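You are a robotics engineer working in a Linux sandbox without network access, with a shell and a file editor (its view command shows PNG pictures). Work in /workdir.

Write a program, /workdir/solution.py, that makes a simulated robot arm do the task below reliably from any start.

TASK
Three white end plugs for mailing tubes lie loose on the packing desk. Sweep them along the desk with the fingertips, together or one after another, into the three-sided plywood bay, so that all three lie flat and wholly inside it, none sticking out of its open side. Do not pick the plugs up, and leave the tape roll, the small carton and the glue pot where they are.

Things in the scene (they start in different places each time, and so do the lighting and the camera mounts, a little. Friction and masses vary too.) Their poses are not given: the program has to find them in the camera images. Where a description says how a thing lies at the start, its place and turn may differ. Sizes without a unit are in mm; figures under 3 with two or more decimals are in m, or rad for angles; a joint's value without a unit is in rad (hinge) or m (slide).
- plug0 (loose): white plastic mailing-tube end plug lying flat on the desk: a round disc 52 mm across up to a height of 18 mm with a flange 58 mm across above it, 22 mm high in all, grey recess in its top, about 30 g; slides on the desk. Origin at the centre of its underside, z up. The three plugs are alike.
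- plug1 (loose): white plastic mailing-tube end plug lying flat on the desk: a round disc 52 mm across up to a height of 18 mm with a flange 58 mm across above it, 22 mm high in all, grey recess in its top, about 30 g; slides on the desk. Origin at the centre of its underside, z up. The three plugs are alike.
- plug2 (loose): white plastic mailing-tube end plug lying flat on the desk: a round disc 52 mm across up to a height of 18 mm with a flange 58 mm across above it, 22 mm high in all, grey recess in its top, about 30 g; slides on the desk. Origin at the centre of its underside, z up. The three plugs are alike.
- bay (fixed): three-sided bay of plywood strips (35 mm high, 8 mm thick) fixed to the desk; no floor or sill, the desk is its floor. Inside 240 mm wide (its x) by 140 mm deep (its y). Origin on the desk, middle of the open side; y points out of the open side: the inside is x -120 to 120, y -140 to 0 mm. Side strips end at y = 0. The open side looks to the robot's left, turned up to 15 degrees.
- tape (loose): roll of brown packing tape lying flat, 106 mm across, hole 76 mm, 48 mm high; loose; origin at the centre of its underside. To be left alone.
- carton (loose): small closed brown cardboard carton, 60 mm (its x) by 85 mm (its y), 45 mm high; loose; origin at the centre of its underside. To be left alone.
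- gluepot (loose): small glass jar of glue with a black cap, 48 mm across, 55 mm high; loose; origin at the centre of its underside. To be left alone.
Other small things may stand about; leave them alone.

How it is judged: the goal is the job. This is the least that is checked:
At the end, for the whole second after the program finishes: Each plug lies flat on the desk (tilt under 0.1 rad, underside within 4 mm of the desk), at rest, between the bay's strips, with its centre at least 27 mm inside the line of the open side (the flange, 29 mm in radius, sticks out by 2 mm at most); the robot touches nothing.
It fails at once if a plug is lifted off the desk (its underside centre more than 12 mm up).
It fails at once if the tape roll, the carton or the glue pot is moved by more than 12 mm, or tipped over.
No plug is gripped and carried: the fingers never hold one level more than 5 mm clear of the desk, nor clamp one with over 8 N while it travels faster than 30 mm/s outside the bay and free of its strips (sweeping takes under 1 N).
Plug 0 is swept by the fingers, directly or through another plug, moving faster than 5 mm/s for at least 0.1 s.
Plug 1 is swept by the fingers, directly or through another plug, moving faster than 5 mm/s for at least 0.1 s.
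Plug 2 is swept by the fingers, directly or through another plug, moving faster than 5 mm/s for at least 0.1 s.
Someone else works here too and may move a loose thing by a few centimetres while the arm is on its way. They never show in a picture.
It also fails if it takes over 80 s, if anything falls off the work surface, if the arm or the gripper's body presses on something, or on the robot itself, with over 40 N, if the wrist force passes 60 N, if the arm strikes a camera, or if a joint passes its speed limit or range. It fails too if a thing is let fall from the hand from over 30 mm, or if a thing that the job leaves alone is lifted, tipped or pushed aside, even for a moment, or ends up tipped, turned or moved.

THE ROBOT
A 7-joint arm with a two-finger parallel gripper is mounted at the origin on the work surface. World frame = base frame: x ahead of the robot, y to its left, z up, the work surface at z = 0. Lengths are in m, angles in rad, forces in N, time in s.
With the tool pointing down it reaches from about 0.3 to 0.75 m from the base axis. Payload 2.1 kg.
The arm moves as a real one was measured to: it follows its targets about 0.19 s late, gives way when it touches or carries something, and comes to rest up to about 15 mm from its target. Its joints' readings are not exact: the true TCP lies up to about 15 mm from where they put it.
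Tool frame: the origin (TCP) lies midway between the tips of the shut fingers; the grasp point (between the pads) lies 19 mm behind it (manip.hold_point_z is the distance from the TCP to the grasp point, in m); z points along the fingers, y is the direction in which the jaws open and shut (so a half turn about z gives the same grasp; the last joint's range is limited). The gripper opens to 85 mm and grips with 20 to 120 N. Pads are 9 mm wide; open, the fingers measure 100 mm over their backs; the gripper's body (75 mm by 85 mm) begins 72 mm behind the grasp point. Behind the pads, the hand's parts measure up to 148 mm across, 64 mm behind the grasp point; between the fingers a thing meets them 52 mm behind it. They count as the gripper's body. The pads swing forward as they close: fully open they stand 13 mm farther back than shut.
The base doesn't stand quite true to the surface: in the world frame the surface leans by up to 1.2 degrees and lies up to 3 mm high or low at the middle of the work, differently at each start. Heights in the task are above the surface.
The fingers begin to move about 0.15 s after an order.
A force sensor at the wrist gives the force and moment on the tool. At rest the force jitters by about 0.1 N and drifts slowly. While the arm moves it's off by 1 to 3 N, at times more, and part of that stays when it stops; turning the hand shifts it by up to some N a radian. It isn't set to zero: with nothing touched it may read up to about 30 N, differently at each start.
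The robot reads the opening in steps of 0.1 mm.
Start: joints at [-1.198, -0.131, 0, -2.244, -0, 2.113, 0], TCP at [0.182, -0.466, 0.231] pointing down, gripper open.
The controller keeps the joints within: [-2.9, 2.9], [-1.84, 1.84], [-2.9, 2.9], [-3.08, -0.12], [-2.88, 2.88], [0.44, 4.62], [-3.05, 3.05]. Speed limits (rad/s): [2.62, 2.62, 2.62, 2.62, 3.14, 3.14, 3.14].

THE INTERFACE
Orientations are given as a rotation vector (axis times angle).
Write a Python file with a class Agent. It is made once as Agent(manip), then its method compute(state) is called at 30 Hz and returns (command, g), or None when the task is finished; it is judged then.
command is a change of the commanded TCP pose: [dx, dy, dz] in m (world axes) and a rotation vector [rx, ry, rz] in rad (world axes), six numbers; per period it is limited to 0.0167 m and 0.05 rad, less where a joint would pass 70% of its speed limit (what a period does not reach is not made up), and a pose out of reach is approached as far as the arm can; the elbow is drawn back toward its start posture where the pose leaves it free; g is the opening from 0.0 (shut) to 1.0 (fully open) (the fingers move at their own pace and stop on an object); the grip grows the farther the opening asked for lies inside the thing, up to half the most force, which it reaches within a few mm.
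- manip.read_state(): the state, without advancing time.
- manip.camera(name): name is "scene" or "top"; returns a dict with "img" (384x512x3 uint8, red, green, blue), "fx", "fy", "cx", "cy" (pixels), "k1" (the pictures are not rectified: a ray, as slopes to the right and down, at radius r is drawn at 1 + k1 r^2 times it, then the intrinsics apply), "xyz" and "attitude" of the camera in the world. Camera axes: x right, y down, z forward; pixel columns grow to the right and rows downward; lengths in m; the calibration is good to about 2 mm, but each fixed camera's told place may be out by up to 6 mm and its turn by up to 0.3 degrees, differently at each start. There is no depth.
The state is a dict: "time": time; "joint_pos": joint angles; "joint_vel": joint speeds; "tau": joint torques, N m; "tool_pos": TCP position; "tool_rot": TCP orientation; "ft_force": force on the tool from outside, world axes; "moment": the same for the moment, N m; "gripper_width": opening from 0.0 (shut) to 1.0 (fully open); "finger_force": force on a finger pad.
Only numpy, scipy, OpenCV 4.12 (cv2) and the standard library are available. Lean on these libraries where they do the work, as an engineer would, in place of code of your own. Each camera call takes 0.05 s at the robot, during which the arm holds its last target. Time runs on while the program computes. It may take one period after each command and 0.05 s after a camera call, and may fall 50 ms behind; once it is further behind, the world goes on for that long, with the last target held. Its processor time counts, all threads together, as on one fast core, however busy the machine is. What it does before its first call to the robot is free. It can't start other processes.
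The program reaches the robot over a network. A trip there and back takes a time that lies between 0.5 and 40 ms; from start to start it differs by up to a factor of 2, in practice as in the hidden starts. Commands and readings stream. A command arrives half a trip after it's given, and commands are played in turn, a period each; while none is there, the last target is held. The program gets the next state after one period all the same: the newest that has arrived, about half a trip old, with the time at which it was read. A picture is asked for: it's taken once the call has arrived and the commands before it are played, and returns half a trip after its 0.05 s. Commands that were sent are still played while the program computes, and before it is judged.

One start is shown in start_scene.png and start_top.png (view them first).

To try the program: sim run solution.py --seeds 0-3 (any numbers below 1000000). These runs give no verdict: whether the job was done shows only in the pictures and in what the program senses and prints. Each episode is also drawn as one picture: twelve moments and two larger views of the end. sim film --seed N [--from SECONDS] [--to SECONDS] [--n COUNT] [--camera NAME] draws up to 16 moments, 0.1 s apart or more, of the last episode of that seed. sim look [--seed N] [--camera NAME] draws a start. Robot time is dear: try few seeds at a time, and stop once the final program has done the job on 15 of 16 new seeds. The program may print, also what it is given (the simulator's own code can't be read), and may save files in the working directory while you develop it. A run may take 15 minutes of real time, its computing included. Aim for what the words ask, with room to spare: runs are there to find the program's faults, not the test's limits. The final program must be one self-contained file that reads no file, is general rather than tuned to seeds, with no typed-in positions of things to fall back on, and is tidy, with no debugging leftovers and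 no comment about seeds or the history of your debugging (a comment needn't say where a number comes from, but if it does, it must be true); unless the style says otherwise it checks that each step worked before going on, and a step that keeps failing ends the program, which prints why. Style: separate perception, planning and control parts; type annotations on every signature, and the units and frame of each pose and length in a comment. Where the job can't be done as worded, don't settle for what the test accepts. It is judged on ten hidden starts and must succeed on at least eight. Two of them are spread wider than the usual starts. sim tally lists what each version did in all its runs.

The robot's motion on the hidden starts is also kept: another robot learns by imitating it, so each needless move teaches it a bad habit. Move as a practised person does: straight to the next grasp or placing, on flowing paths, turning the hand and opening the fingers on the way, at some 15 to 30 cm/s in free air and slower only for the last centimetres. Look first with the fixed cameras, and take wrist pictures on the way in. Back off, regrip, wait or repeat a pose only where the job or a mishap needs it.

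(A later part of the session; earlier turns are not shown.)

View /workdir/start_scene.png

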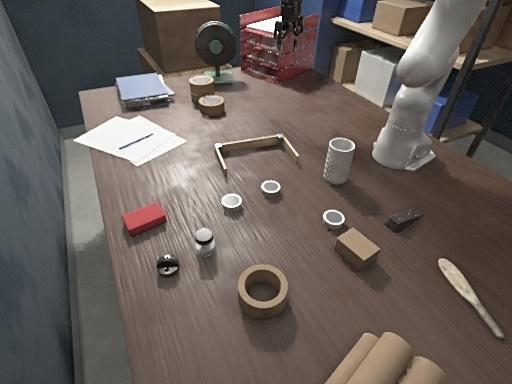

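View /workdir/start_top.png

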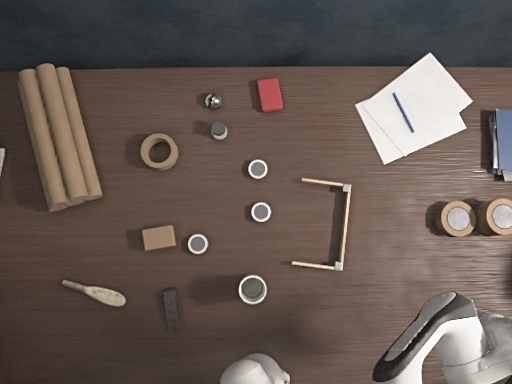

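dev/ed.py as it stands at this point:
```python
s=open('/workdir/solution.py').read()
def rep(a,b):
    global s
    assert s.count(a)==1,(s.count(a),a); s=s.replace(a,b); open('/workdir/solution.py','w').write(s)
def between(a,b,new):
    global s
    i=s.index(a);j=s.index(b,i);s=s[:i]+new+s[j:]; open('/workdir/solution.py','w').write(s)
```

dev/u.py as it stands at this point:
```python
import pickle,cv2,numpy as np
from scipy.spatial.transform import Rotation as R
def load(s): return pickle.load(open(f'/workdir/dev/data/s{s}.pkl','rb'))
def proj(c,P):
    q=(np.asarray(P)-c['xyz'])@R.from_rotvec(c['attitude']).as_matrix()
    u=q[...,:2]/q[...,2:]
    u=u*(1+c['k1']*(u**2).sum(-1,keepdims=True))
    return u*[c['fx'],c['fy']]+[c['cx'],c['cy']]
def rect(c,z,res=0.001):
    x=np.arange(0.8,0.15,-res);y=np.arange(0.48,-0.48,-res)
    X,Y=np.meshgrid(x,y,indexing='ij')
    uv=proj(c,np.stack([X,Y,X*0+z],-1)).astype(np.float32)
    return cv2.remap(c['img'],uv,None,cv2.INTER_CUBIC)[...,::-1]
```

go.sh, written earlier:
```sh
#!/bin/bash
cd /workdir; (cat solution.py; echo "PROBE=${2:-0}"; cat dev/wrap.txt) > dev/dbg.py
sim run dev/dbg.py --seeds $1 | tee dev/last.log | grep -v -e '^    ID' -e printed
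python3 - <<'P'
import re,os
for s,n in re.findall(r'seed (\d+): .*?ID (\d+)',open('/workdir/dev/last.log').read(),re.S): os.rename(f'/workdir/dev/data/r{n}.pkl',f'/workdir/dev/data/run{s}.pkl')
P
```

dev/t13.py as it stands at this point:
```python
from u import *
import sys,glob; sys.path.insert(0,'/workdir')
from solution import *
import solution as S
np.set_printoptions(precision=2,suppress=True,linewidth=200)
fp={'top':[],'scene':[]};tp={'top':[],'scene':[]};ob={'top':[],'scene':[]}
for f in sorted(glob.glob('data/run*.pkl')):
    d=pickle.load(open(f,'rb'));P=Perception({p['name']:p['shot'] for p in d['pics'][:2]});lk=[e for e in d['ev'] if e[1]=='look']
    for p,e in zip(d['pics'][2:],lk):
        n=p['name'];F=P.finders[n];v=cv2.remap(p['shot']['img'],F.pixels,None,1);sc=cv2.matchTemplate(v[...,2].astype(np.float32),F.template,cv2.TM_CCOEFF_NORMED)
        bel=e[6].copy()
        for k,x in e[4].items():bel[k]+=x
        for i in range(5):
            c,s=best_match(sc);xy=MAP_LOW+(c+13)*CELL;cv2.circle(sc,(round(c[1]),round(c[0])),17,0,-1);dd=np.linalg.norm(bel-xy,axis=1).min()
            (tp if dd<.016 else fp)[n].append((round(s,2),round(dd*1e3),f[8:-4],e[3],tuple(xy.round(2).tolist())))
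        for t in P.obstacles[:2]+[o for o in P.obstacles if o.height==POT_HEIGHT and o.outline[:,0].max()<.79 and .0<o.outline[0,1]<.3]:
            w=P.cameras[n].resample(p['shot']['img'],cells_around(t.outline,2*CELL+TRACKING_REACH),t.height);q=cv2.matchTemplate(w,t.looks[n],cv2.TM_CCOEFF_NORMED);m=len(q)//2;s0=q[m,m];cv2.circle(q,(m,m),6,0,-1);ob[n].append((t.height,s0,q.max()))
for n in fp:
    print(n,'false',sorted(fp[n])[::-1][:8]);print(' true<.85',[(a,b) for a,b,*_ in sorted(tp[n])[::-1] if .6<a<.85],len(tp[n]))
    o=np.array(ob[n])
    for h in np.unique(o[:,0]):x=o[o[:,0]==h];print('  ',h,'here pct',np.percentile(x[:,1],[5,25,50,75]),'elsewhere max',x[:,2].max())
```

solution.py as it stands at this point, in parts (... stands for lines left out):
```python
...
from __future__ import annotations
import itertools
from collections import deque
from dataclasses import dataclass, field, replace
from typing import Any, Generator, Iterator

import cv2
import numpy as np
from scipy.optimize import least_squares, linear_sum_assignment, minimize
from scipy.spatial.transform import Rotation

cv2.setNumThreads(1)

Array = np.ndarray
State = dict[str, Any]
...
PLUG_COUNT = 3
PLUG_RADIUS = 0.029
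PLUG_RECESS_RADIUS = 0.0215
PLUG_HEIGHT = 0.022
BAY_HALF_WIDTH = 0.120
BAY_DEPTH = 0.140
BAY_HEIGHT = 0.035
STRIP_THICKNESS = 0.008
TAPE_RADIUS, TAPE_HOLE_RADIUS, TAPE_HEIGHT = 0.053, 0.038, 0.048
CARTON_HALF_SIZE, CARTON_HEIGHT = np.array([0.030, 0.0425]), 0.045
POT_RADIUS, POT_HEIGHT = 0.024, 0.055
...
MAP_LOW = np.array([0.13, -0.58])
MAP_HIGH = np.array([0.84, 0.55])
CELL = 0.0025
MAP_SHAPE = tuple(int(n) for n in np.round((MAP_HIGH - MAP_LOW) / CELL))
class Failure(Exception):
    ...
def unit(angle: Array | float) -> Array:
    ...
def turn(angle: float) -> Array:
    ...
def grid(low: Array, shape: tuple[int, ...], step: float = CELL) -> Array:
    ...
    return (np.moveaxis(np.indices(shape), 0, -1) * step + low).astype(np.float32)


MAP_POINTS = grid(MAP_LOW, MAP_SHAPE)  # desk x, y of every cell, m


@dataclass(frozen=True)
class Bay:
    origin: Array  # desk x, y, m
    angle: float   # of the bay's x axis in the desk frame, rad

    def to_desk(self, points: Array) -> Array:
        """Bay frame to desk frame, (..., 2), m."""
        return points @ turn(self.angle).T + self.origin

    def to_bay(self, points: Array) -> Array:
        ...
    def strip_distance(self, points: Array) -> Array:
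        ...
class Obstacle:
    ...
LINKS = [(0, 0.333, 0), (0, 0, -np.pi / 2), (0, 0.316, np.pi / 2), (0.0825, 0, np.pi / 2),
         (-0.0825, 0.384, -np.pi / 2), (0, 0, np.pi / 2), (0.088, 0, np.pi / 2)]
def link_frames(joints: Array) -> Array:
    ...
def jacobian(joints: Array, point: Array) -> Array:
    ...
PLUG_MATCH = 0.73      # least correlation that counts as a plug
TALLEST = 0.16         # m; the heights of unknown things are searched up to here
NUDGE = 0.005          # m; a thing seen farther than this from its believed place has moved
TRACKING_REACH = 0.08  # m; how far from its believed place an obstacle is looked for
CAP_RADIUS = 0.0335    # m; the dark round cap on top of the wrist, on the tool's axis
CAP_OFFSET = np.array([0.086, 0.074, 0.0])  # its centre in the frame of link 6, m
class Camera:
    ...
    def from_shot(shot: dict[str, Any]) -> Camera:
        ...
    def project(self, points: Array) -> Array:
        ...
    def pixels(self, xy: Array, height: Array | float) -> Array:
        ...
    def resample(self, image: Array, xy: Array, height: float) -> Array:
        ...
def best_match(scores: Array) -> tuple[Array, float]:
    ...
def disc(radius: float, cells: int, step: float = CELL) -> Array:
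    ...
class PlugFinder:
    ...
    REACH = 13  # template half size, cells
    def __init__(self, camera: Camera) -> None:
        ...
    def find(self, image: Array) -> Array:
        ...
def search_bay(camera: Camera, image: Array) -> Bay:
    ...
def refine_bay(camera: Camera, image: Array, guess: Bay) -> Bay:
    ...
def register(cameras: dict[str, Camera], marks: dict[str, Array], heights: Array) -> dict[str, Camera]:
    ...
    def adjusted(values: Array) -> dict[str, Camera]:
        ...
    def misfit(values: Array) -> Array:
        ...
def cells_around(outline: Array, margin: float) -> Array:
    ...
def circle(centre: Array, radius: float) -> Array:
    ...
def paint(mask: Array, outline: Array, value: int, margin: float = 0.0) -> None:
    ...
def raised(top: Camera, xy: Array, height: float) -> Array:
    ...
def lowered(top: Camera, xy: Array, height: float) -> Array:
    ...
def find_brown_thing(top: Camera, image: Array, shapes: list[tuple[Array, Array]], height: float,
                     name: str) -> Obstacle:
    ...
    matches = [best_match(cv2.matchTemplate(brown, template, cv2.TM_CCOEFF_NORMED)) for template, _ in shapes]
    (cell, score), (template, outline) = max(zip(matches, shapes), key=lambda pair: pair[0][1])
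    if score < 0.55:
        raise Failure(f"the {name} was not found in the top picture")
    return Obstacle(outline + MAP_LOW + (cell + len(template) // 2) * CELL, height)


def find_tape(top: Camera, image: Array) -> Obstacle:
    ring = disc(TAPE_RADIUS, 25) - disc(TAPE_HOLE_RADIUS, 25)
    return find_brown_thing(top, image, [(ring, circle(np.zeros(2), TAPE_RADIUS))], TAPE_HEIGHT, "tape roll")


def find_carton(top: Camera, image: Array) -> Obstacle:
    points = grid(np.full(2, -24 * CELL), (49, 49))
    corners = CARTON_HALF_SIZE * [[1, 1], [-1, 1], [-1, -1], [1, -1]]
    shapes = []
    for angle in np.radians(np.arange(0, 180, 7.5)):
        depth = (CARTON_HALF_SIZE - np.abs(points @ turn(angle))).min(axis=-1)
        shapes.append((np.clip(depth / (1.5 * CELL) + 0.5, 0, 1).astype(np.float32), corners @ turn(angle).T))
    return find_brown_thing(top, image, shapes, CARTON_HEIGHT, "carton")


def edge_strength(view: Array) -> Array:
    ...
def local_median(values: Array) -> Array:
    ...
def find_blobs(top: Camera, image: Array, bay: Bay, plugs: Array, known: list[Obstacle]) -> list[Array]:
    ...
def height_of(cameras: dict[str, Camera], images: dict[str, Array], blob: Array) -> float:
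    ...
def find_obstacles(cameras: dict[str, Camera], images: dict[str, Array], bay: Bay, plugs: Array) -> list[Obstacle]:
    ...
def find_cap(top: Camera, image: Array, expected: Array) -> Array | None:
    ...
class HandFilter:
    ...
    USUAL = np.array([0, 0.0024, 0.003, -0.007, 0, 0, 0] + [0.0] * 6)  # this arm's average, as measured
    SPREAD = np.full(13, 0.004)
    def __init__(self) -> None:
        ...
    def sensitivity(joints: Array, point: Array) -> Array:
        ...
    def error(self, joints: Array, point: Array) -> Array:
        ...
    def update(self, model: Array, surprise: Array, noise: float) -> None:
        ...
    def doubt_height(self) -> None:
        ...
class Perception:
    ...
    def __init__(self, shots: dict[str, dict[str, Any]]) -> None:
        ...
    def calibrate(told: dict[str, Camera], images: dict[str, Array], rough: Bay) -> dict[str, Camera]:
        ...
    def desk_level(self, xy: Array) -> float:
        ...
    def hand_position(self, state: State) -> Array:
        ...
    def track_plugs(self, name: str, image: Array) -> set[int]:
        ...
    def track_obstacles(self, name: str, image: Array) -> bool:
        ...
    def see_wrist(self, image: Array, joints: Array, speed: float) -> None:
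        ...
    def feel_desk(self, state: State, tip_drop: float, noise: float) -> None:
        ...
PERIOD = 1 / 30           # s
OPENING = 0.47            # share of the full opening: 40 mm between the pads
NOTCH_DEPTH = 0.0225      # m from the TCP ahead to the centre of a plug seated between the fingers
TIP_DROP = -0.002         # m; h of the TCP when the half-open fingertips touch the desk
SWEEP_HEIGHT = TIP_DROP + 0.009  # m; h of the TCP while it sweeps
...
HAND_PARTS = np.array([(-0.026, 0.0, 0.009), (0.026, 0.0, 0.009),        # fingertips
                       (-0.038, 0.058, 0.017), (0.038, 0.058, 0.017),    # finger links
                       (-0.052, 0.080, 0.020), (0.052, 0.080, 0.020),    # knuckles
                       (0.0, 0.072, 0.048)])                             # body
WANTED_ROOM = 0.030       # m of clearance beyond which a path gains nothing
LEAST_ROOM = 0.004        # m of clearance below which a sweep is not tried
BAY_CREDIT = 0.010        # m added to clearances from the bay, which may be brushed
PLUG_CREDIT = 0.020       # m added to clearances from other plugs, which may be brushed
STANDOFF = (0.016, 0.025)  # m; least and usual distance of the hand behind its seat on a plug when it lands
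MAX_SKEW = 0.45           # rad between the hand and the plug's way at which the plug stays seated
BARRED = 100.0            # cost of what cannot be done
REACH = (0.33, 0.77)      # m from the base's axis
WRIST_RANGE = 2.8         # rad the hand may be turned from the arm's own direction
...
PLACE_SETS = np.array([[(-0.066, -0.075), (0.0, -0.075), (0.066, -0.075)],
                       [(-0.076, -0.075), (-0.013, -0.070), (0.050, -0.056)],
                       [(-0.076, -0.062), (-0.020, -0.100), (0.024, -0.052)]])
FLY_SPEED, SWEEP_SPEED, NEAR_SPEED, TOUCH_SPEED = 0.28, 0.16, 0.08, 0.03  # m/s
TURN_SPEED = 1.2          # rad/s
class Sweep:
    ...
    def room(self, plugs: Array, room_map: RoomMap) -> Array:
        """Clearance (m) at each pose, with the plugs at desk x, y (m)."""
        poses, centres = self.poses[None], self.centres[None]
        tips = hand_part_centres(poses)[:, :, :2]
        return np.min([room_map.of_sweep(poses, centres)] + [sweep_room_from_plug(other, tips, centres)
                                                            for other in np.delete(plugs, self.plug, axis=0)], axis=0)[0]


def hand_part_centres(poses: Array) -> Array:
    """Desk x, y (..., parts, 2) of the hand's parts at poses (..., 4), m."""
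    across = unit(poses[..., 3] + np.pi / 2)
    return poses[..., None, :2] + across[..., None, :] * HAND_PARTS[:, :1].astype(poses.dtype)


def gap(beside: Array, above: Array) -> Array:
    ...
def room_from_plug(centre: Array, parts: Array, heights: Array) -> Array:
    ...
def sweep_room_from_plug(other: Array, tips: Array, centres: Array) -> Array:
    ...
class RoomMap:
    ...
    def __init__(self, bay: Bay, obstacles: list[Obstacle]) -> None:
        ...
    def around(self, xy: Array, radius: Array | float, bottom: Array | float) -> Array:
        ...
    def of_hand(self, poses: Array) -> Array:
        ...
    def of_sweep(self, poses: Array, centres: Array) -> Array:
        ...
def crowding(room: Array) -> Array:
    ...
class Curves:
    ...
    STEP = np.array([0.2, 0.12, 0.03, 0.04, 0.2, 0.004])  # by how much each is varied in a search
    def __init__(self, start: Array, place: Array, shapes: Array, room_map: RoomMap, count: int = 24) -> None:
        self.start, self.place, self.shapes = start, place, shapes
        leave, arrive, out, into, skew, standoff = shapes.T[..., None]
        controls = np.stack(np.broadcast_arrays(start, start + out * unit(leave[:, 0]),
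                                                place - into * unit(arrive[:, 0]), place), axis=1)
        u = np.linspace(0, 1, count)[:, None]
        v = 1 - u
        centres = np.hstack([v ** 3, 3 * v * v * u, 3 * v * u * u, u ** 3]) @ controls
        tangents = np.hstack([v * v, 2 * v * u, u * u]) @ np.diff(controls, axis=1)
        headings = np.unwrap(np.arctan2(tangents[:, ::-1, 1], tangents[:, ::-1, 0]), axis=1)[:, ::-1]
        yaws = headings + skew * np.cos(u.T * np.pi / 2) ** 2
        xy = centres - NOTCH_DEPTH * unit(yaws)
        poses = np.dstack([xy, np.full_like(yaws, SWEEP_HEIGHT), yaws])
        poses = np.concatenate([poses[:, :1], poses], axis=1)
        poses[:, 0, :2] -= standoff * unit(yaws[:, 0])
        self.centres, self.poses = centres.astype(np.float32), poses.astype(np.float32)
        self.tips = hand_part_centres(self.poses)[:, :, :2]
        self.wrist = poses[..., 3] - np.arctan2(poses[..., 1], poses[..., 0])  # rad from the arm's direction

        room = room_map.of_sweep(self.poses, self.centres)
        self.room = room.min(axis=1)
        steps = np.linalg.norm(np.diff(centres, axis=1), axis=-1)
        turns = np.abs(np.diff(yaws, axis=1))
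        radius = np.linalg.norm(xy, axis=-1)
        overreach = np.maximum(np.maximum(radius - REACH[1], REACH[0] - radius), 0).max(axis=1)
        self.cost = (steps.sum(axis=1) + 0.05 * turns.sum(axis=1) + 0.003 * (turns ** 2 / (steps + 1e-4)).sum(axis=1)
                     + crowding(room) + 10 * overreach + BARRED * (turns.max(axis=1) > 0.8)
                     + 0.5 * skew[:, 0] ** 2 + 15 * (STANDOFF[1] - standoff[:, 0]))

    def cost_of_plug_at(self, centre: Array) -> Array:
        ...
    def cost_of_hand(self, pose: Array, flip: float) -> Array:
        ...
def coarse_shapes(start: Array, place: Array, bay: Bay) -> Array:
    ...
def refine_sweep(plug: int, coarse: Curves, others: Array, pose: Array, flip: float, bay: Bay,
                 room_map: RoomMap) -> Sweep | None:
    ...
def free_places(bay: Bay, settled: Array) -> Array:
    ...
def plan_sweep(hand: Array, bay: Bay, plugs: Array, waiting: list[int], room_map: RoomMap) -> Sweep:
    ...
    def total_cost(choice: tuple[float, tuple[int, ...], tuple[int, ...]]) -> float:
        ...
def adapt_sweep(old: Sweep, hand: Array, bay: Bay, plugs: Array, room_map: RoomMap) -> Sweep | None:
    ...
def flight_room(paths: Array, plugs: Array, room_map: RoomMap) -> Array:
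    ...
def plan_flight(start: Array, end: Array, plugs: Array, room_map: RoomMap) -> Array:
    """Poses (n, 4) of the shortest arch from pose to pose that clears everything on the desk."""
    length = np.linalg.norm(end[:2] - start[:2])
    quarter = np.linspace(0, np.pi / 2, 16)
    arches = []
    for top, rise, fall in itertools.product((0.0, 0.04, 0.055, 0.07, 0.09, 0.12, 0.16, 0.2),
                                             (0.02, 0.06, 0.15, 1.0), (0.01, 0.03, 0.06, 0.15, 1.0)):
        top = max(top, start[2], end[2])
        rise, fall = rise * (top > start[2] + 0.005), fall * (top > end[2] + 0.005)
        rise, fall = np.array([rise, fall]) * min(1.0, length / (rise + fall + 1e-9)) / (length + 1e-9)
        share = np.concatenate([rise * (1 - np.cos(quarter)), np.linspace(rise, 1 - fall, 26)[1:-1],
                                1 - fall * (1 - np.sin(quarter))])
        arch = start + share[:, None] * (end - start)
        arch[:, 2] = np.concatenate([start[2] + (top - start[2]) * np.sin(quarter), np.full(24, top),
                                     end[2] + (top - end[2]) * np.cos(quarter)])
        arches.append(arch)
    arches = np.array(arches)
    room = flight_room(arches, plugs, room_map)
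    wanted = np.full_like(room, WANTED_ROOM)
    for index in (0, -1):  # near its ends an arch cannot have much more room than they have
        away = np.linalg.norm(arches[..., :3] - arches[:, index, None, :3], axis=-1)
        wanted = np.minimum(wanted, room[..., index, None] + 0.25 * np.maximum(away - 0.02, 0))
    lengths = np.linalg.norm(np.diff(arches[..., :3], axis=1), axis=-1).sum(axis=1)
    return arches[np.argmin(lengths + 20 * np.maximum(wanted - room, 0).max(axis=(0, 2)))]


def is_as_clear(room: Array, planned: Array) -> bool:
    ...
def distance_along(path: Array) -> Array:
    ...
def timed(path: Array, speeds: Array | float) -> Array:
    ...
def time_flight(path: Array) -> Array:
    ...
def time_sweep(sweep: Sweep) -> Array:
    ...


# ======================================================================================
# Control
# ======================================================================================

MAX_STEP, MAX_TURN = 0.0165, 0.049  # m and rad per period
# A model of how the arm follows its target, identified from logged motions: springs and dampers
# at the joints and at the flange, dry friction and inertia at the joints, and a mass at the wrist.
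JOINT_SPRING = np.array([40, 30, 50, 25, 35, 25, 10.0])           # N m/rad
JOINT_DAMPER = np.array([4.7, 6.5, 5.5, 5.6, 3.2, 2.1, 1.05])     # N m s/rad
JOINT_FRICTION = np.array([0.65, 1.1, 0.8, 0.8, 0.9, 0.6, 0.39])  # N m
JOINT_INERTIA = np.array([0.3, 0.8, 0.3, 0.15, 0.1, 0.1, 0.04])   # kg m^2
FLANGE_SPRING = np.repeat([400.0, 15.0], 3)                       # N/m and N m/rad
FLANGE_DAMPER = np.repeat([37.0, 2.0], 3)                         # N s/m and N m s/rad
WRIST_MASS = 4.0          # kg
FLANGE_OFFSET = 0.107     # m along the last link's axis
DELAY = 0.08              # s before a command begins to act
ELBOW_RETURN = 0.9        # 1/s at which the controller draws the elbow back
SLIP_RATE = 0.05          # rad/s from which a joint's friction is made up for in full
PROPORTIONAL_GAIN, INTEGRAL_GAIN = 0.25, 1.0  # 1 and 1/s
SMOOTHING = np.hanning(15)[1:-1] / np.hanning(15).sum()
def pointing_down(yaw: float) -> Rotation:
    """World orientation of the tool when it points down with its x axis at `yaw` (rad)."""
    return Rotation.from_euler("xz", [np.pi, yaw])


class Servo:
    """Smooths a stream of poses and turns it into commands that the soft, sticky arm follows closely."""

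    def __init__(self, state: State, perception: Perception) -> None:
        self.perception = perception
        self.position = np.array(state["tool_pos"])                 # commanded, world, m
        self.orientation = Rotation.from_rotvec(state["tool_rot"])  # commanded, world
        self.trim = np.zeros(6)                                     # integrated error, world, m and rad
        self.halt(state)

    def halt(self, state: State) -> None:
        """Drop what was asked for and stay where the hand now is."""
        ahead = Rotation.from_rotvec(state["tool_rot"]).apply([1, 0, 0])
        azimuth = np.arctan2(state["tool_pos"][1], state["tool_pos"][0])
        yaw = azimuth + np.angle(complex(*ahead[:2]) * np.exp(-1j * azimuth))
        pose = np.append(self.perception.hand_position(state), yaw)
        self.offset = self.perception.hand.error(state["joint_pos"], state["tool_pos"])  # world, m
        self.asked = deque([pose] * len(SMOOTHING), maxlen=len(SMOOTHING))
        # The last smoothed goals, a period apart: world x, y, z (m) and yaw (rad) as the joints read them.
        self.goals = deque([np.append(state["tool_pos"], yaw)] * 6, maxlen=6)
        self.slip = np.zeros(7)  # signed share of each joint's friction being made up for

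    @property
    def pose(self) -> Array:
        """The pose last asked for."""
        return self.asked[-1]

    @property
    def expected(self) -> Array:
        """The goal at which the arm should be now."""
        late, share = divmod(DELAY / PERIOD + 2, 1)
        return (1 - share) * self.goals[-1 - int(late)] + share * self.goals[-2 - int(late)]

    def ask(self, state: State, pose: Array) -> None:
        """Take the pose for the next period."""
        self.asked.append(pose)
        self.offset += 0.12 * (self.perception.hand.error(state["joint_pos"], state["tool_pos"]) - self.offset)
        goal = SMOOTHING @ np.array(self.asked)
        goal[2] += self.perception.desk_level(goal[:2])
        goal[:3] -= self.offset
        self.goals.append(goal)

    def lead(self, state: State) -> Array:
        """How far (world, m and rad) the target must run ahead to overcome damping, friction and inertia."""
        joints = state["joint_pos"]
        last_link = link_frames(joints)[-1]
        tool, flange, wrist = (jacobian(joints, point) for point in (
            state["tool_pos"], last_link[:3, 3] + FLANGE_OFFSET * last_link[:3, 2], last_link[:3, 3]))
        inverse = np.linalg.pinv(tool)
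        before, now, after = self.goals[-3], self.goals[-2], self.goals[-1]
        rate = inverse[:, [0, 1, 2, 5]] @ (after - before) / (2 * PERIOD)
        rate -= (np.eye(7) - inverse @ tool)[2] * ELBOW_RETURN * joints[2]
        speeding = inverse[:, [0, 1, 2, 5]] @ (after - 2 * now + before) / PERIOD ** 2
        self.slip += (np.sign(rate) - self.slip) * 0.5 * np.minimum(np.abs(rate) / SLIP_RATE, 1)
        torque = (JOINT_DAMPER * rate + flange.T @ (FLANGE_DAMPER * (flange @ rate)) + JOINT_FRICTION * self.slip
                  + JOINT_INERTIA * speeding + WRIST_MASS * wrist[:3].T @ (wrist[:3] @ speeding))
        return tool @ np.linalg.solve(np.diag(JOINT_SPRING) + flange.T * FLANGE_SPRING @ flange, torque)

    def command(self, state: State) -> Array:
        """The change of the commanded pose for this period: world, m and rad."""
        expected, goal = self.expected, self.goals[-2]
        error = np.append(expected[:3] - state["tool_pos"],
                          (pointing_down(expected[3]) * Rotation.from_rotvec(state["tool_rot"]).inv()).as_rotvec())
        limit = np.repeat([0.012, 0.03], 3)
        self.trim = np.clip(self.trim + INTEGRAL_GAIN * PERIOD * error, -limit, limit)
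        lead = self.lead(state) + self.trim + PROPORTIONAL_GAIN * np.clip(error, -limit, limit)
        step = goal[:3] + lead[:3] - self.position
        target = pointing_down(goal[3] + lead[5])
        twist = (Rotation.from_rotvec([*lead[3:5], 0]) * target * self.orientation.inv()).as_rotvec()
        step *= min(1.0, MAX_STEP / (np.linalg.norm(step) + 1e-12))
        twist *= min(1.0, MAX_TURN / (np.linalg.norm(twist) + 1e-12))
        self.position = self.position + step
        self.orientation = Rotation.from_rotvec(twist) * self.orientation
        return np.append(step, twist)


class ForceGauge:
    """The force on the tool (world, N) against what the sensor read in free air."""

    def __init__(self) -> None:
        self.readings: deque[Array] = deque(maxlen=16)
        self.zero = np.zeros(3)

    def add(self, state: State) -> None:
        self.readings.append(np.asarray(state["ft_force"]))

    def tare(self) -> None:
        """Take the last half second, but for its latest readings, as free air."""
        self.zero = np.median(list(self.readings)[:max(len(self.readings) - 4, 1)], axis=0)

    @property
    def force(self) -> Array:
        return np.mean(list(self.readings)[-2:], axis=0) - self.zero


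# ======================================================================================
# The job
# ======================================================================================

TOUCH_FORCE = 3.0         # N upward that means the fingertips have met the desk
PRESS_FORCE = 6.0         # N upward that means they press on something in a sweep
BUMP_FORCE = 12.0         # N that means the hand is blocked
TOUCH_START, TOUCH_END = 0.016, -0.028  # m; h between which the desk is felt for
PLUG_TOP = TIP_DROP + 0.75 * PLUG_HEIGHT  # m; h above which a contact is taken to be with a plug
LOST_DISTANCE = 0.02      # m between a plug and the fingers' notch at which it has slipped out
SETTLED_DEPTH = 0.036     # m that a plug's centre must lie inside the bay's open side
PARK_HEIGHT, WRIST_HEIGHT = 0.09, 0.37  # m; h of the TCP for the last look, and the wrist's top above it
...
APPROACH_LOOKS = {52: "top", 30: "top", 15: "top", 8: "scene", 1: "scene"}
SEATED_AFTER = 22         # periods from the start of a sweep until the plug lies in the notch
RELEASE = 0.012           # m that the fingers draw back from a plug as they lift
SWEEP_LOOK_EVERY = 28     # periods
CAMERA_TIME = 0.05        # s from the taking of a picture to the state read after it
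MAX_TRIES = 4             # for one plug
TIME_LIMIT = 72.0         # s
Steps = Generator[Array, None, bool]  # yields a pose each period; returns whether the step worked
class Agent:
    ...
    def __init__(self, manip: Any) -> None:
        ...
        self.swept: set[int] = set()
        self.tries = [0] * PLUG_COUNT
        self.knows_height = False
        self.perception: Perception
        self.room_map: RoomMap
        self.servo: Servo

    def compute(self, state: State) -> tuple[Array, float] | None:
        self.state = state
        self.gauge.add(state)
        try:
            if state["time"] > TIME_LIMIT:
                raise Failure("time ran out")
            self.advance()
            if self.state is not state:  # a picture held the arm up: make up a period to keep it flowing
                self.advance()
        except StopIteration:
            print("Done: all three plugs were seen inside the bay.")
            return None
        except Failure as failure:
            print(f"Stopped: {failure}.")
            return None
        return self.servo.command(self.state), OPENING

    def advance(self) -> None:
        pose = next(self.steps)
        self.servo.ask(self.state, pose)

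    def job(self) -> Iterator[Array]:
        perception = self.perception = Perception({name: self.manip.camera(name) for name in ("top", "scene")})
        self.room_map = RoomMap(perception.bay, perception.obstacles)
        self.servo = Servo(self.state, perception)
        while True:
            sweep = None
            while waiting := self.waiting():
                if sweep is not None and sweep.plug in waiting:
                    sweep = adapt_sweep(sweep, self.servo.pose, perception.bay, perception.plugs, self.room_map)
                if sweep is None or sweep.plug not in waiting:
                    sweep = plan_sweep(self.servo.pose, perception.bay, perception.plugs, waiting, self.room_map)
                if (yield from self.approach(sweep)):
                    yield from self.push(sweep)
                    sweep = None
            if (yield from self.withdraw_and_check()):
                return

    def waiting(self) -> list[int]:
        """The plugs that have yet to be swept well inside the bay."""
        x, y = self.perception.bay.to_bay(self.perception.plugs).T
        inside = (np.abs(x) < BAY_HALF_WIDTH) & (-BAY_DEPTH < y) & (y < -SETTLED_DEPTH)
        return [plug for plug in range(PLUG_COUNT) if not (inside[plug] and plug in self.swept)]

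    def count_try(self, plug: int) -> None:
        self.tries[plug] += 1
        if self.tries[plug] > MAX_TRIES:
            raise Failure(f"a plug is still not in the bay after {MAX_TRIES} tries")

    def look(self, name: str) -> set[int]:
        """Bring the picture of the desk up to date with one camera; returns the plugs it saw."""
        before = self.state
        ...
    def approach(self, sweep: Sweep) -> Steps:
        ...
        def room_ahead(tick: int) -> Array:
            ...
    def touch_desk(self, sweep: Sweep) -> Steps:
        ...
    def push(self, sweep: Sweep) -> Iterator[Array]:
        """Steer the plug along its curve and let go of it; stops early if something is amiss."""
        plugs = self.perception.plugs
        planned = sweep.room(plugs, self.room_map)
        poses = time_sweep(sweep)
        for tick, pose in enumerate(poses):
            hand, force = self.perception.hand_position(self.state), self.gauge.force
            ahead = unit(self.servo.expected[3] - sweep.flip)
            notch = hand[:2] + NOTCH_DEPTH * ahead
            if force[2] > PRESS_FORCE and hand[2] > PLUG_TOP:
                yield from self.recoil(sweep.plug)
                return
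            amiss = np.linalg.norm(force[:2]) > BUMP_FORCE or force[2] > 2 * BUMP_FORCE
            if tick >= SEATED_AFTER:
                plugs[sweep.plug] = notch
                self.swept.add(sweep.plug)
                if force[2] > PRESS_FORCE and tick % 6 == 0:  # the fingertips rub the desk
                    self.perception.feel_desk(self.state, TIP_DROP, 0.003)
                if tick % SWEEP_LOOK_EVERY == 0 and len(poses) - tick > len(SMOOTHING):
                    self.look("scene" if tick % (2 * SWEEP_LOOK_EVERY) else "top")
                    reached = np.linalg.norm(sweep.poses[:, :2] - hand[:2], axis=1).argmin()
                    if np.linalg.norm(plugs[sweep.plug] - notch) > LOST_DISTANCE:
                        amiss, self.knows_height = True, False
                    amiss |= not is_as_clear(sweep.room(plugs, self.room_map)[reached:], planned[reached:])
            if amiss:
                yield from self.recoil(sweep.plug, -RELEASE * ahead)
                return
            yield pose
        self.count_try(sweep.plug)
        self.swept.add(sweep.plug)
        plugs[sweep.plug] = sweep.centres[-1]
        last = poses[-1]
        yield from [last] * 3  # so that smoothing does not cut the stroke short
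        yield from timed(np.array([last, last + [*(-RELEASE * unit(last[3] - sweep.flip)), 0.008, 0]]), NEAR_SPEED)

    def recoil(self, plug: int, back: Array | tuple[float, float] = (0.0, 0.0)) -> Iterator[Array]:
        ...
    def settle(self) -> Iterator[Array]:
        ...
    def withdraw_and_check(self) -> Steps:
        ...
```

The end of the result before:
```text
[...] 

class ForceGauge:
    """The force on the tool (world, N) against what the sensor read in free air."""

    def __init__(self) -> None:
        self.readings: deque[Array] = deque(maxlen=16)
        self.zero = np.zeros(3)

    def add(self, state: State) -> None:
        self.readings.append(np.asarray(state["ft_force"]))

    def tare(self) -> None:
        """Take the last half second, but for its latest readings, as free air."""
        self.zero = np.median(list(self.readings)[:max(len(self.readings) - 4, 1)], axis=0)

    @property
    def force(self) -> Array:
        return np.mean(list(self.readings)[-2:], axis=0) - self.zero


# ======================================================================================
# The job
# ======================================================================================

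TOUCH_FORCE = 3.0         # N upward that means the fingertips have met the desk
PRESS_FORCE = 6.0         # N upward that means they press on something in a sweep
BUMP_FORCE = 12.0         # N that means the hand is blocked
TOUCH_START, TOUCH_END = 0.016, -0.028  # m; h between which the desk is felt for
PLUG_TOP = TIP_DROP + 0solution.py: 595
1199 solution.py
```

```bash
cd /workdir/dev; python3 - <<'E'
from ed import *
rep(", linear_sum_assignment, minimize",", linear_sum_assignment")
rep("TOUCH_FORCE = 3.0 ","TOUCH_FORCE = 4.5 ")
rep("identified from logged motions","checked against logged motions")
between("        return np.min([room_map.of_sweep(poses","def hand_part_centres",'''        from_plugs = [sweep_room_from_plug(other, tips, centres) for other in np.delete(plugs, self.plug, axis=0)]
        return np.min([room_map.of_sweep(poses, centres), *from_plugs], axis=0)[0]


''')
rep('''    @property
    def force(self) -> Array:
''','''    def follow_drift(self) -> None:
        """Let the zero creep after the sensor, whose reading shifts as the hand turns."""
        self.zero = self.zero + 0.015 * self.force

    @property
    def force(self) -> Array:
''')
rep('''            hand, force = self.perception''','''            self.gauge.follow_drift()
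            hand, force = self.perception''')
rep("class Bay:\n",'class Bay:\n    """Where the bay stands."""\n')
rep("def find_tape(top: Camera, image: Array) -> Obstacle:\n",'def find_tape(top: Camera, image: Array) -> Obstacle:\n    """The tape roll, by its ring-shaped top."""\n')
rep("def find_carton(top: Camera, image: Array) -> Obstacle:\n",'def find_carton(top: Camera, image: Array) -> Obstacle:\n    """The carton, by its rectangular top, tried at every turn."""\n')
rep("tuple[Array, float] | None:\n","tuple[Array, float] | None:\n        \"\"\"The change of the commanded pose (world, m and rad) and the opening, or None at the end.\"\"\"\n")
rep("    def advance(self) -> None:\n",'    def advance(self) -> None:\n        """Hand the job\'s next pose to the servo."""\n')
rep("    def job(self) -> Iterator[Array]:\n",'    def job(self) -> Iterator[Array]:\n        """The whole job as a stream of poses, one a period."""\n')
rep("    def count_try(self, plug: int) -> None:\n",'    def count_try(self, plug: int) -> None:\n        """End the job if one plug has taken too many tries."""\n')
rep("        self.cost = (steps.sum","        # Length, turning and sharp bends; lack of room and of reach; cusps; a less certain catch.\n        self.cost = (steps.sum")
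rep('''    for top, rise, fall in itertools''','''    # Quarter ellipses up to and down from h = top, over the level distances rise and fall (m).
    for top, rise, fall in itertools''')
E
awk 'length>120{print FNR}' ../solution.py; for s in 136 135; do ./go.sh $s | grep -v -e drawn -e ' run$'; done; python3 rep.py 136 135; python3 - <<'E'
from u import *
import glob
for f in sorted(glob.glob('data/run*.pkl')):
    L=pickle.load(open(f,'rb'))['log'];F=[l['F'][2] for l in L if l['ph']=='touch'];k=next(i for i,x in enumerate(F) if x>3);T=[l for l in L if l['ph']=='touch']
    print(f[8:-4],'pre-contact max %.1f'%max(F[:k-1]),np.round(F[k-1:k+3],1),'h before %.1f'%(T[k-1]['true'][2]*1e3+2),'r %.3f q4 %.2f'%(max(np.linalg.norm(l['tool_pos'][:2]) for l in L),max(l['joint_pos'][3] for l in L)))
E
```

```text
seed 136: ran (23.01 s, 0.43 s of it while the program computed)
  peaks (forces smoothed over 0.04 s; joint_speed as a share of its limit): {'wrist_N': 15.01, 'joint_speed': 0.36}; upsets: ['plug0 was moved 29 mm at 3.3 s']
    Done: all three plugs were seen inside the bay.
seed 135: ran (20.91 s, 0.46 s of it while the program computed)
  peaks (forces smoothed over 0.04 s; joint_speed as a share of its limit): {'wrist_N': 14.04, 'joint_speed': 0.26}
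    Done: all three plugs were seen inside the bay.
== seed 136 T 21.6 final [[-64.0, -70.0], [66.0, -69.0], [1.0, -70.0]] tilt [0.1 0.2] off [ 0.2  5.  -2.5] pics 26
  5.12 scene push {1: [7.3, -28.3], 2: [-0.0, 0.0]} 
  7.64 top fly {0: [2.5, 5.4], 1: [-0.2, -0.6], 2: [0.0, 0.4]} 
  15.26 top fly {0: [-0.1, 0.1], 1: [0.0, 0.0], 2: [1.1, 5.3]} 
  21.65 top out {0: [-0.1, -0.0], 1: [0.7, 5.5], 2: [-0.0, -0.1]} 
   push: h 6.7..10.9 exy max 4.3 Fz 1.8 Fxy 2.8 | fly F 3.6 e [6.9 8.7 5.1] cpu>40ms [399.  49.]
== seed 135 T 19.5 final [[-66.0, -70.0], [1.0, -71.0], [66.0, -69.0]] tilt [ 0.  -0.8] off [-0.8  2.3 -6.1] pics 25
  7.34 top fly {0: [-0.1, 0.0], 1: [-0.2, 4.5], 2: [-0.0, -0.0]} 
  13.22 top fly {0: [-0.0, -0.0], 1: [-0.3, -0.0], 2: [-1.5, 5.4]} 
  19.54 top out {0: [-0.9, 4.5], 1: [0.2, -0.7], 2: [-0.5, -1.1]} 
   push: h 7.2..10.6 exy max 4.8 Fz 2.2 Fxy 3.0 | fly F 4.0 e [7.5 8.5 4.7] cpu>40ms [413.  63.  48.]
1 pre-contact max 1.2 [ 1.1 10.8 17.4 14.1] h before 2.1 r 0.687 q4 -1.64
111 pre-contact max 1.1 [ 0.6 15.1 17.9 11. ] h before 6.5 r 0.722 q4 -1.46
112 pre-contact max 1.2 [0.7 4.4 5.  1.7] h before -0.8 r 0.696 q4 -1.60
114 pre-contact max 1.3 [ 0.2  8.6 15.6 13.4] h before 2.4 r 0.724 q4 -1.44
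117 pre-contact max 1.4 [ 0.2  7.9 11.8 10.6] h before 2.3 r 0.690 q4 -1.63
118 pre-contact max 0.7 [ 2.4  7.9 11.2 11.6] h before 1.8 r 0.702 q4 -1.56
12 pre-contact max 1.1 [-0.4  6.8 11.3 10.7] h before 1.7 r 0.700 q4 -1.58
122 pre-contact max 0.8 [-0.1  7.2 11.1  9.9] h before 3.9 r 0.743 q4 -1.32
135 pre-contact max 2.5 [ 0.7  8.3 12.5 12.3] h before 5.5 r 0.734 q4 -1.38
136 pre-contact max 1.3 [ 1.1  8.3 12.5 13. ] h before -2.0 r 0.701 q4 -1.57
2 pre-contact max 0.8 [-0.9 10.6 19.6 14.2] h before 7.8 r 0.658 q4 -1.78
3 pre-contact max 0.5 [ 0.2 10.6 17.1 12.3] h before 8.2 r 0.715 q4 -1.49
4 pre-contact max 0.4 [0.1 5.6 9.2 9.2] h before 4.6 r 0.659 q4 -1.78
5 pre-contact max 1.0 [ 0.7  7.8 12.9 11.5] h before 1.8 r 0.680 q4 -1.68
8 pre-contact max 1.1 [-0.1 10.3 11.2  5.5] h before 4.6 r 0.683 q4 -1.67
```

```bash
cd /workdir/dev; python3 - <<'E'
from u import *
np.set_printoptions(precision=0,suppress=True,linewidth=200)
for s,T,k in ((2,3.2,2),(3,3.0,2),(8,3.0,2),(122,3.1,1),(117,2.2,0),(118,2.9,2),(136,3.3,1)):
    d=pickle.load(open(f'data/run{s}.pkl','rb'));P=[e for e in d['ev'] if e[1]=='look'][0][6];l=min(d['log'],key=lambda l:abs(l['time']-T))
    print(s,l['true']*1e3,'dist to moved plug %.0f'%(np.linalg.norm(np.r_[P[k],0]-l['true'])*1e3),'target?',d['ev'][0][2]==k,[(round(e[0],2),e[2][0]) for e in d['ev'] if e[1]=='look' and e[0]<4])
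E
```

```text
2 [425.  76. 101.] dist to moved plug 210 target? False [(1.43, 't'), (2.25, 't'), (2.88, 't'), (3.19, 's'), (3.48, 't')]
3 [462.  18. 121.] dist to moved plug 300 target? False [(1.38, 't'), (2.19, 't'), (2.81, 't'), (3.12, 's'), (3.42, 't')]
8 [503. -22.  78.] dist to moved plug 189 target? False [(1.12, 't'), (1.94, 't'), (2.56, 't'), (2.88, 's'), (3.16, 't')]
122 [541. -53.  71.] dist to moved plug 218 target? False [(1.45, 't'), (2.2, 't'), (2.72, 't'), (2.98, 's'), (3.23, 's')]
117 [ 402. -182.  182.] dist to moved plug 272 target? True [(1.44, 't'), (2.19, 't'), (2.71, 't'), (2.99, 't'), (3.24, 's'), (3.5, 's')]
118 [498. -32. 123.] dist to moved plug 247 target? False [(1.57, 't'), (2.32, 't'), (2.83, 't'), (3.08, 's'), (3.33, 's')]
136 [470. -25.  23.] dist to moved plug 238 target? False [(1.27, 't'), (2.02, 't'), (2.53, 't'), (2.78, 's'), (3.03, 's')]
```

```bash
cd /workdir; sim run solution.py --seeds 5000-5007 | grep -v drawn; sim tally | tail -2
```

```text
seed 5000: ran (21.04 s, 0.38 s of it while the program computed)
  peaks (forces smoothed over 0.04 s; joint_speed as a share of its limit): {'wrist_N': 11.81, 'joint_speed': 0.37}; upsets: ['plug0 was moved 32 mm at 1.9 s']
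  printed:
    Done: all three plugs were seen inside the bay.
seed 5001: ran (22.81 s, 0.31 s of it while the program computed)
  peaks (forces smoothed over 0.04 s; joint_speed as a share of its limit): {'wrist_N': 12.29, 'joint_speed': 0.26}
  printed:
    Done: all three plugs were seen inside the bay.
seed 5002: ran (20.97 s, 0.37 s of it while the program computed)
  peaks (forces smoothed over 0.04 s; joint_speed as a share of its limit): {'wrist_N': 14.65, 'joint_speed': 0.42}; upsets: ['plug0 was moved 31 mm at 1.8 s']
  printed:
    Done: all three plugs were seen inside the bay.
seed 5003: ran (23.58 s, 0.34 s of it while the program computed)
  peaks (forces smoothed over 0.04 s; joint_speed as a share of its limit): {'wrist_N': 14.77, 'joint_speed': 0.44}; upsets: ['plug0 was moved 25 mm at 6.0 s']
  printed:
    Done: all three plugs were seen inside the bay.
seed 5004: ran (19.14 s, 0.32 s of it while the program computed)
  peaks (forces smoothed over 0.04 s; joint_speed as a share of its limit): {'wrist_N': 14.61, 'joint_speed': 0.35}
  printed:
    Done: all three plugs were seen inside the bay.
seed 5005: ran (24.43 s, 0.33 s of it while the program computed)
  peaks (forces smoothed over 0.04 s; joint_speed as a share of its limit): {'wrist_N': 14.1, 'joint_speed': 0.36}
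  printed:
    Done: all three plugs were seen inside the bay.
seed 5006: ran (22.88 s, 0.34 s of it while the program computed)
  peaks (forces smoothed over 0.04 s; joint_speed as a share of its limit): {'wrist_N': 12.45, 'joint_speed': 0.39}
  printed:
    Done: all three plugs were seen inside the bay.
seed 5007: ran (19.23 s, 0.25 s of it while the program computed)
  peaks (forces smoothed over 0.04 s; joint_speed as a share of its limit): {'wrist_N': 16.68, 'joint_speed': 0.31}
  printed:
    Done: all three plugs were seen inside the bay.
8 run
version 9, dev/dbg.py: 2 runs, on seeds 135-136; peak wrist force 15 N, highest fall 0 mm, largest shift of a thing to be left alone 0 mm
version 10, solution.py as it stands: 8 runs, on seeds 5000-5007; peak wrist force 17 N, highest fall 0 mm, largest shift of a thing to be left alone 0 mm
```

```bash
cd /workdir; sim run solution.py --seeds 5008-5015 | grep -v -e drawn -e printed; sim tally | tail -1; python3 - <<'E'
import cv2,glob,numpy as np
o=[]
for s in range(5000,5016):
    im=cv2.imread(sorted(glob.glob(f'pics/film_*_{s}.png'))[-1]);v=im[675+60:675+380,100:560].copy();cv2.putText(v,str(s),(5,20),0,.6,(0,255,255),2);o.append(v)
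cv2.imwrite('dev/a.png',np.vstack([np.hstack(o[i*4:i*4+4]) for i in range(4)]))
E
```

View /workdir/dev/a.png

```text
seed 5008: ran (19.43 s, 0.33 s of it while the program computed)
  peaks (forces smoothed over 0.04 s; joint_speed as a share of its limit): {'wrist_N': 12.72, 'joint_speed': 0.26}
    Done: all three plugs were seen inside the bay.
seed 5009: ran (21.18 s, 0.33 s of it while the program computed)
  peaks (forces smoothed over 0.04 s; joint_speed as a share of its limit): {'wrist_N': 13.26, 'joint_speed': 0.36}; upsets: ['plug0 was moved 29 mm at 3.0 s']
    Done: all three plugs were seen inside the bay.
seed 5010: ran (20.28 s, 0.32 s of it while the program computed)
  peaks (forces smoothed over 0.04 s; joint_speed as a share of its limit): {'wrist_N': 9.46, 'joint_speed': 0.27}; upsets: ['plug0 was moved 34 mm at 2.5 s']
    Done: all three plugs were seen inside the bay.
seed 5011: ran (21.92 s, 0.31 s of it while the program computed)
  peaks (forces smoothed over 0.04 s; joint_speed as a share of its limit): {'wrist_N': 11.7, 'joint_speed': 0.34}
    Done: all three plugs were seen inside the bay.
seed 5012: ran (19.42 s, 0.33 s of it while the program computed)
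  peaks (forces smoothed over 0.04 s; joint_speed as a share of its limit): {'wrist_N': 7.23, 'joint_speed': 0.39}
    Done: all three plugs were seen inside the bay.
seed 5013: ran (21.97 s, 0.28 s of it while the program computed)
  peaks (forces smoothed over 0.04 s; joint_speed as a share of its limit): {'wrist_N': 15.35, 'joint_speed': 0.4}; upsets: ['plug0 was moved 25 mm at 2.4 s']
    Done: all three plugs were seen inside the bay.
seed 5014: ran (24.72 s, 0.3 s of it while the program computed)
  peaks (forces smoothed over 0.04 s; joint_speed as a share of its limit): {'wrist_N': 6.9, 'joint_speed': 0.44}
    Done: all three plugs were seen inside the bay.
seed 5015: ran (19.09 s, 0.24 s of it while the program computed)
  peaks (forces smoothed over 0.04 s; joint_speed as a share of its limit): {'wrist_N': 10.84, 'joint_speed': 0.32}; upsets: ['plug0 was moved 31 mm at 2.5 s']
    Done: all three plugs were seen inside the bay.
8 run
version 10, solution.py as it stands: 16 runs, on seeds 5000-5015; peak wrist force 17 N, highest fall 0 mm, largest shift of a thing to be left alone 0 mm
```

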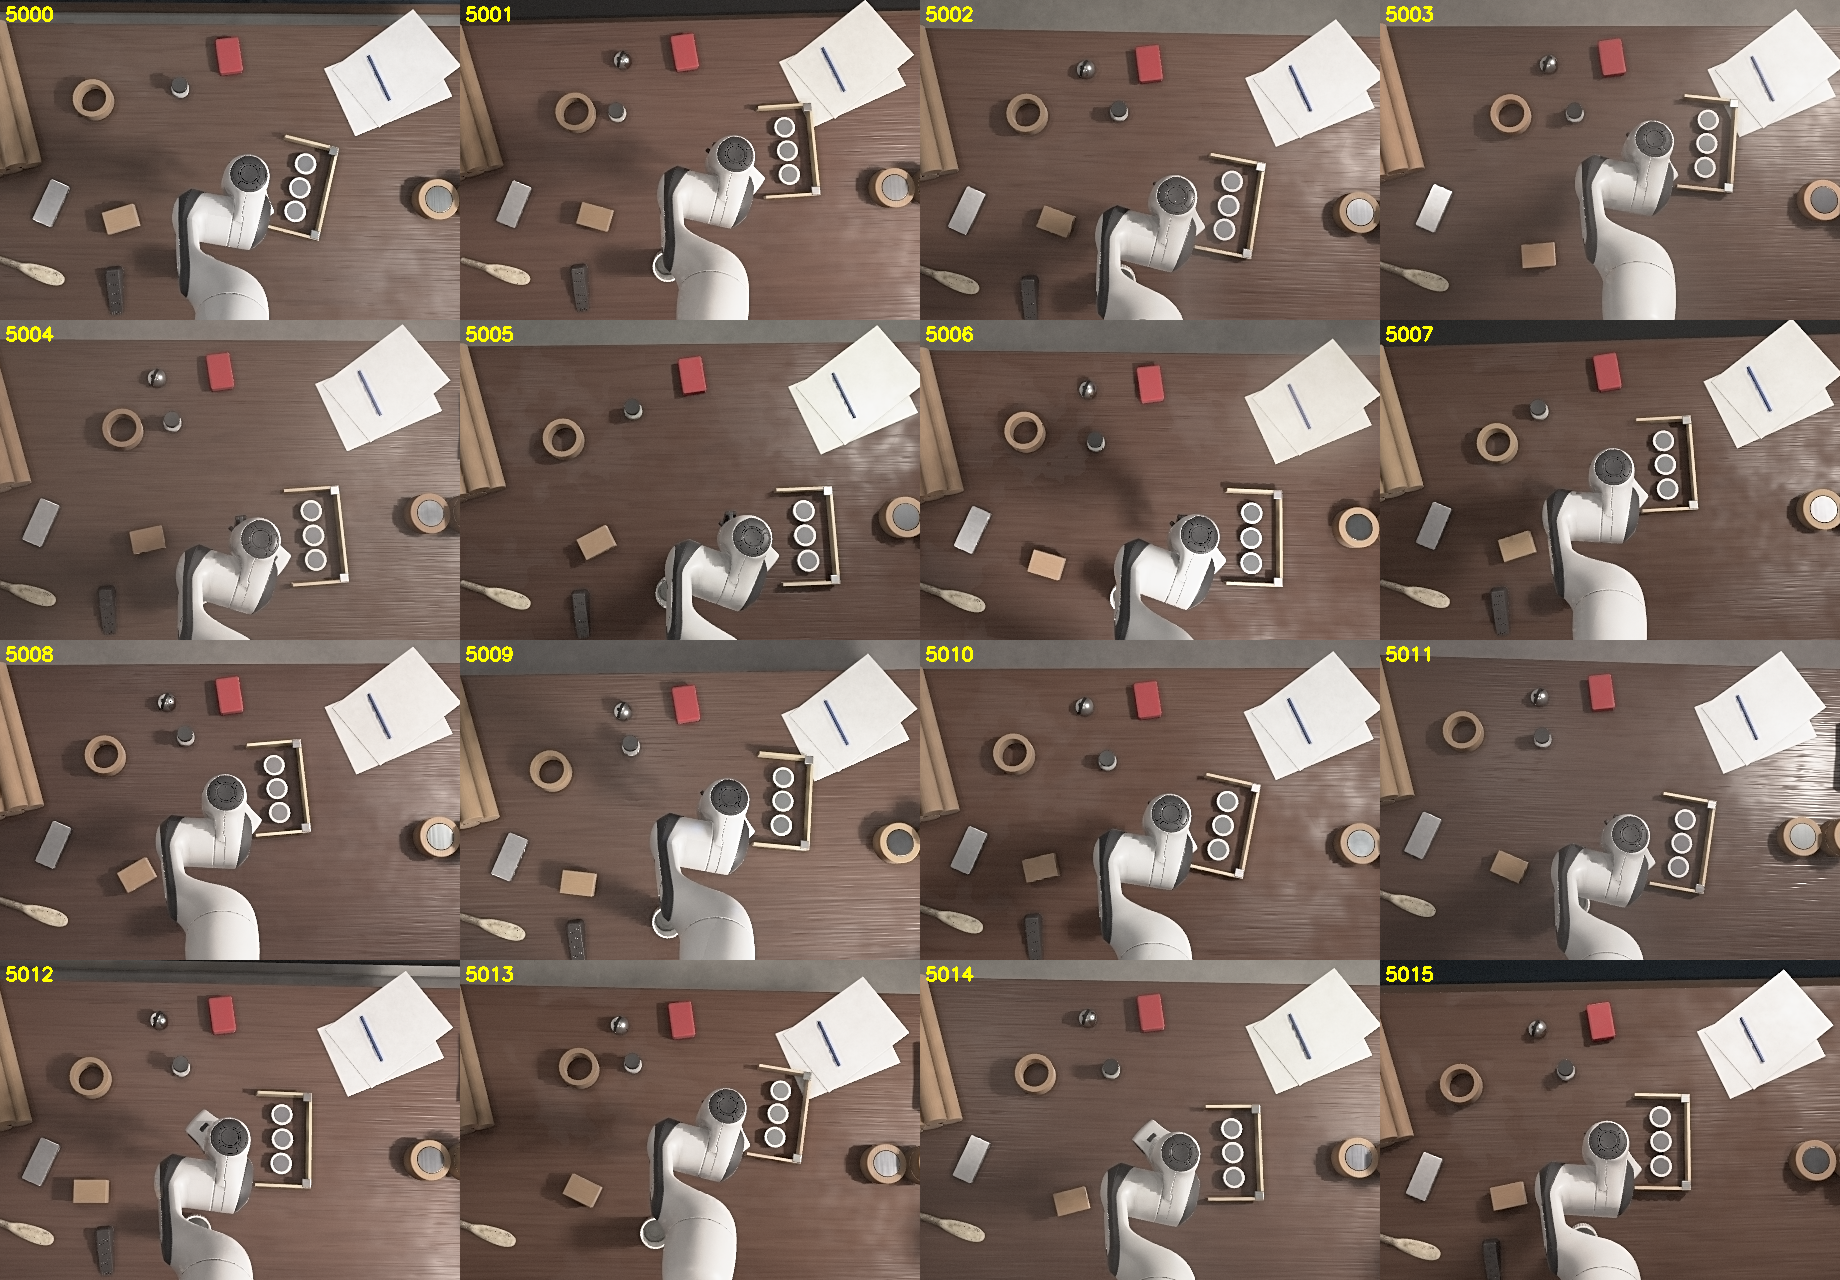

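```bash
cd /workdir; rm -rf __pycache__; grep -n -i -E "seed|debug|pickle|open\(|print\(" solution.py; sim tally | tail -8
```

```text
1041:            print("Done: all three plugs were seen inside the bay.")
1044:            print(f"Stopped: {failure}.")
version 3, dev/exp1.py: 1 runs, on seeds 6; peak wrist force 12 N, highest fall 0 mm, largest shift of a thing to be left alone 0 mm
version 4, dev/dbg.py: 2 runs, on seeds 2-3; peak wrist force 43 N, highest fall 0 mm, largest shift of a thing to be left alone 0 mm
version 5, dev/dbg.py: 4 runs, on seeds 2-5; peak wrist force 17 N, highest fall 4 mm, largest shift of a thing to be left alone 0 mm
version 6, dev/dbg.py: 4 runs, on seeds 1,5,8,12; peak wrist force 16 N, highest fall 0 mm, largest shift of a thing to be left alone 0 mm
version 7, dev/dbg.py: 6 runs, on seeds 111-112,114,117-118,122; peak wrist force 15 N, highest fall 0 mm, largest shift of a thing to be left alone 0 mm
version 8, dev/dbg.py: 1 runs, on seeds 4; peak wrist force 18 N, highest fall 0 mm, largest shift of a thing to be left alone 0 mm
version 9, dev/dbg.py: 2 runs, on seeds 135-136; peak wrist force 15 N, highest fall 0 mm, largest shift of a thing to be left alone 0 mm
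version 10, solution.py as it stands: 16 runs, on seeds 5000-5015; peak wrist force 17 N, highest fall 0 mm, largest shift of a thing to be left alone 0 mm
```

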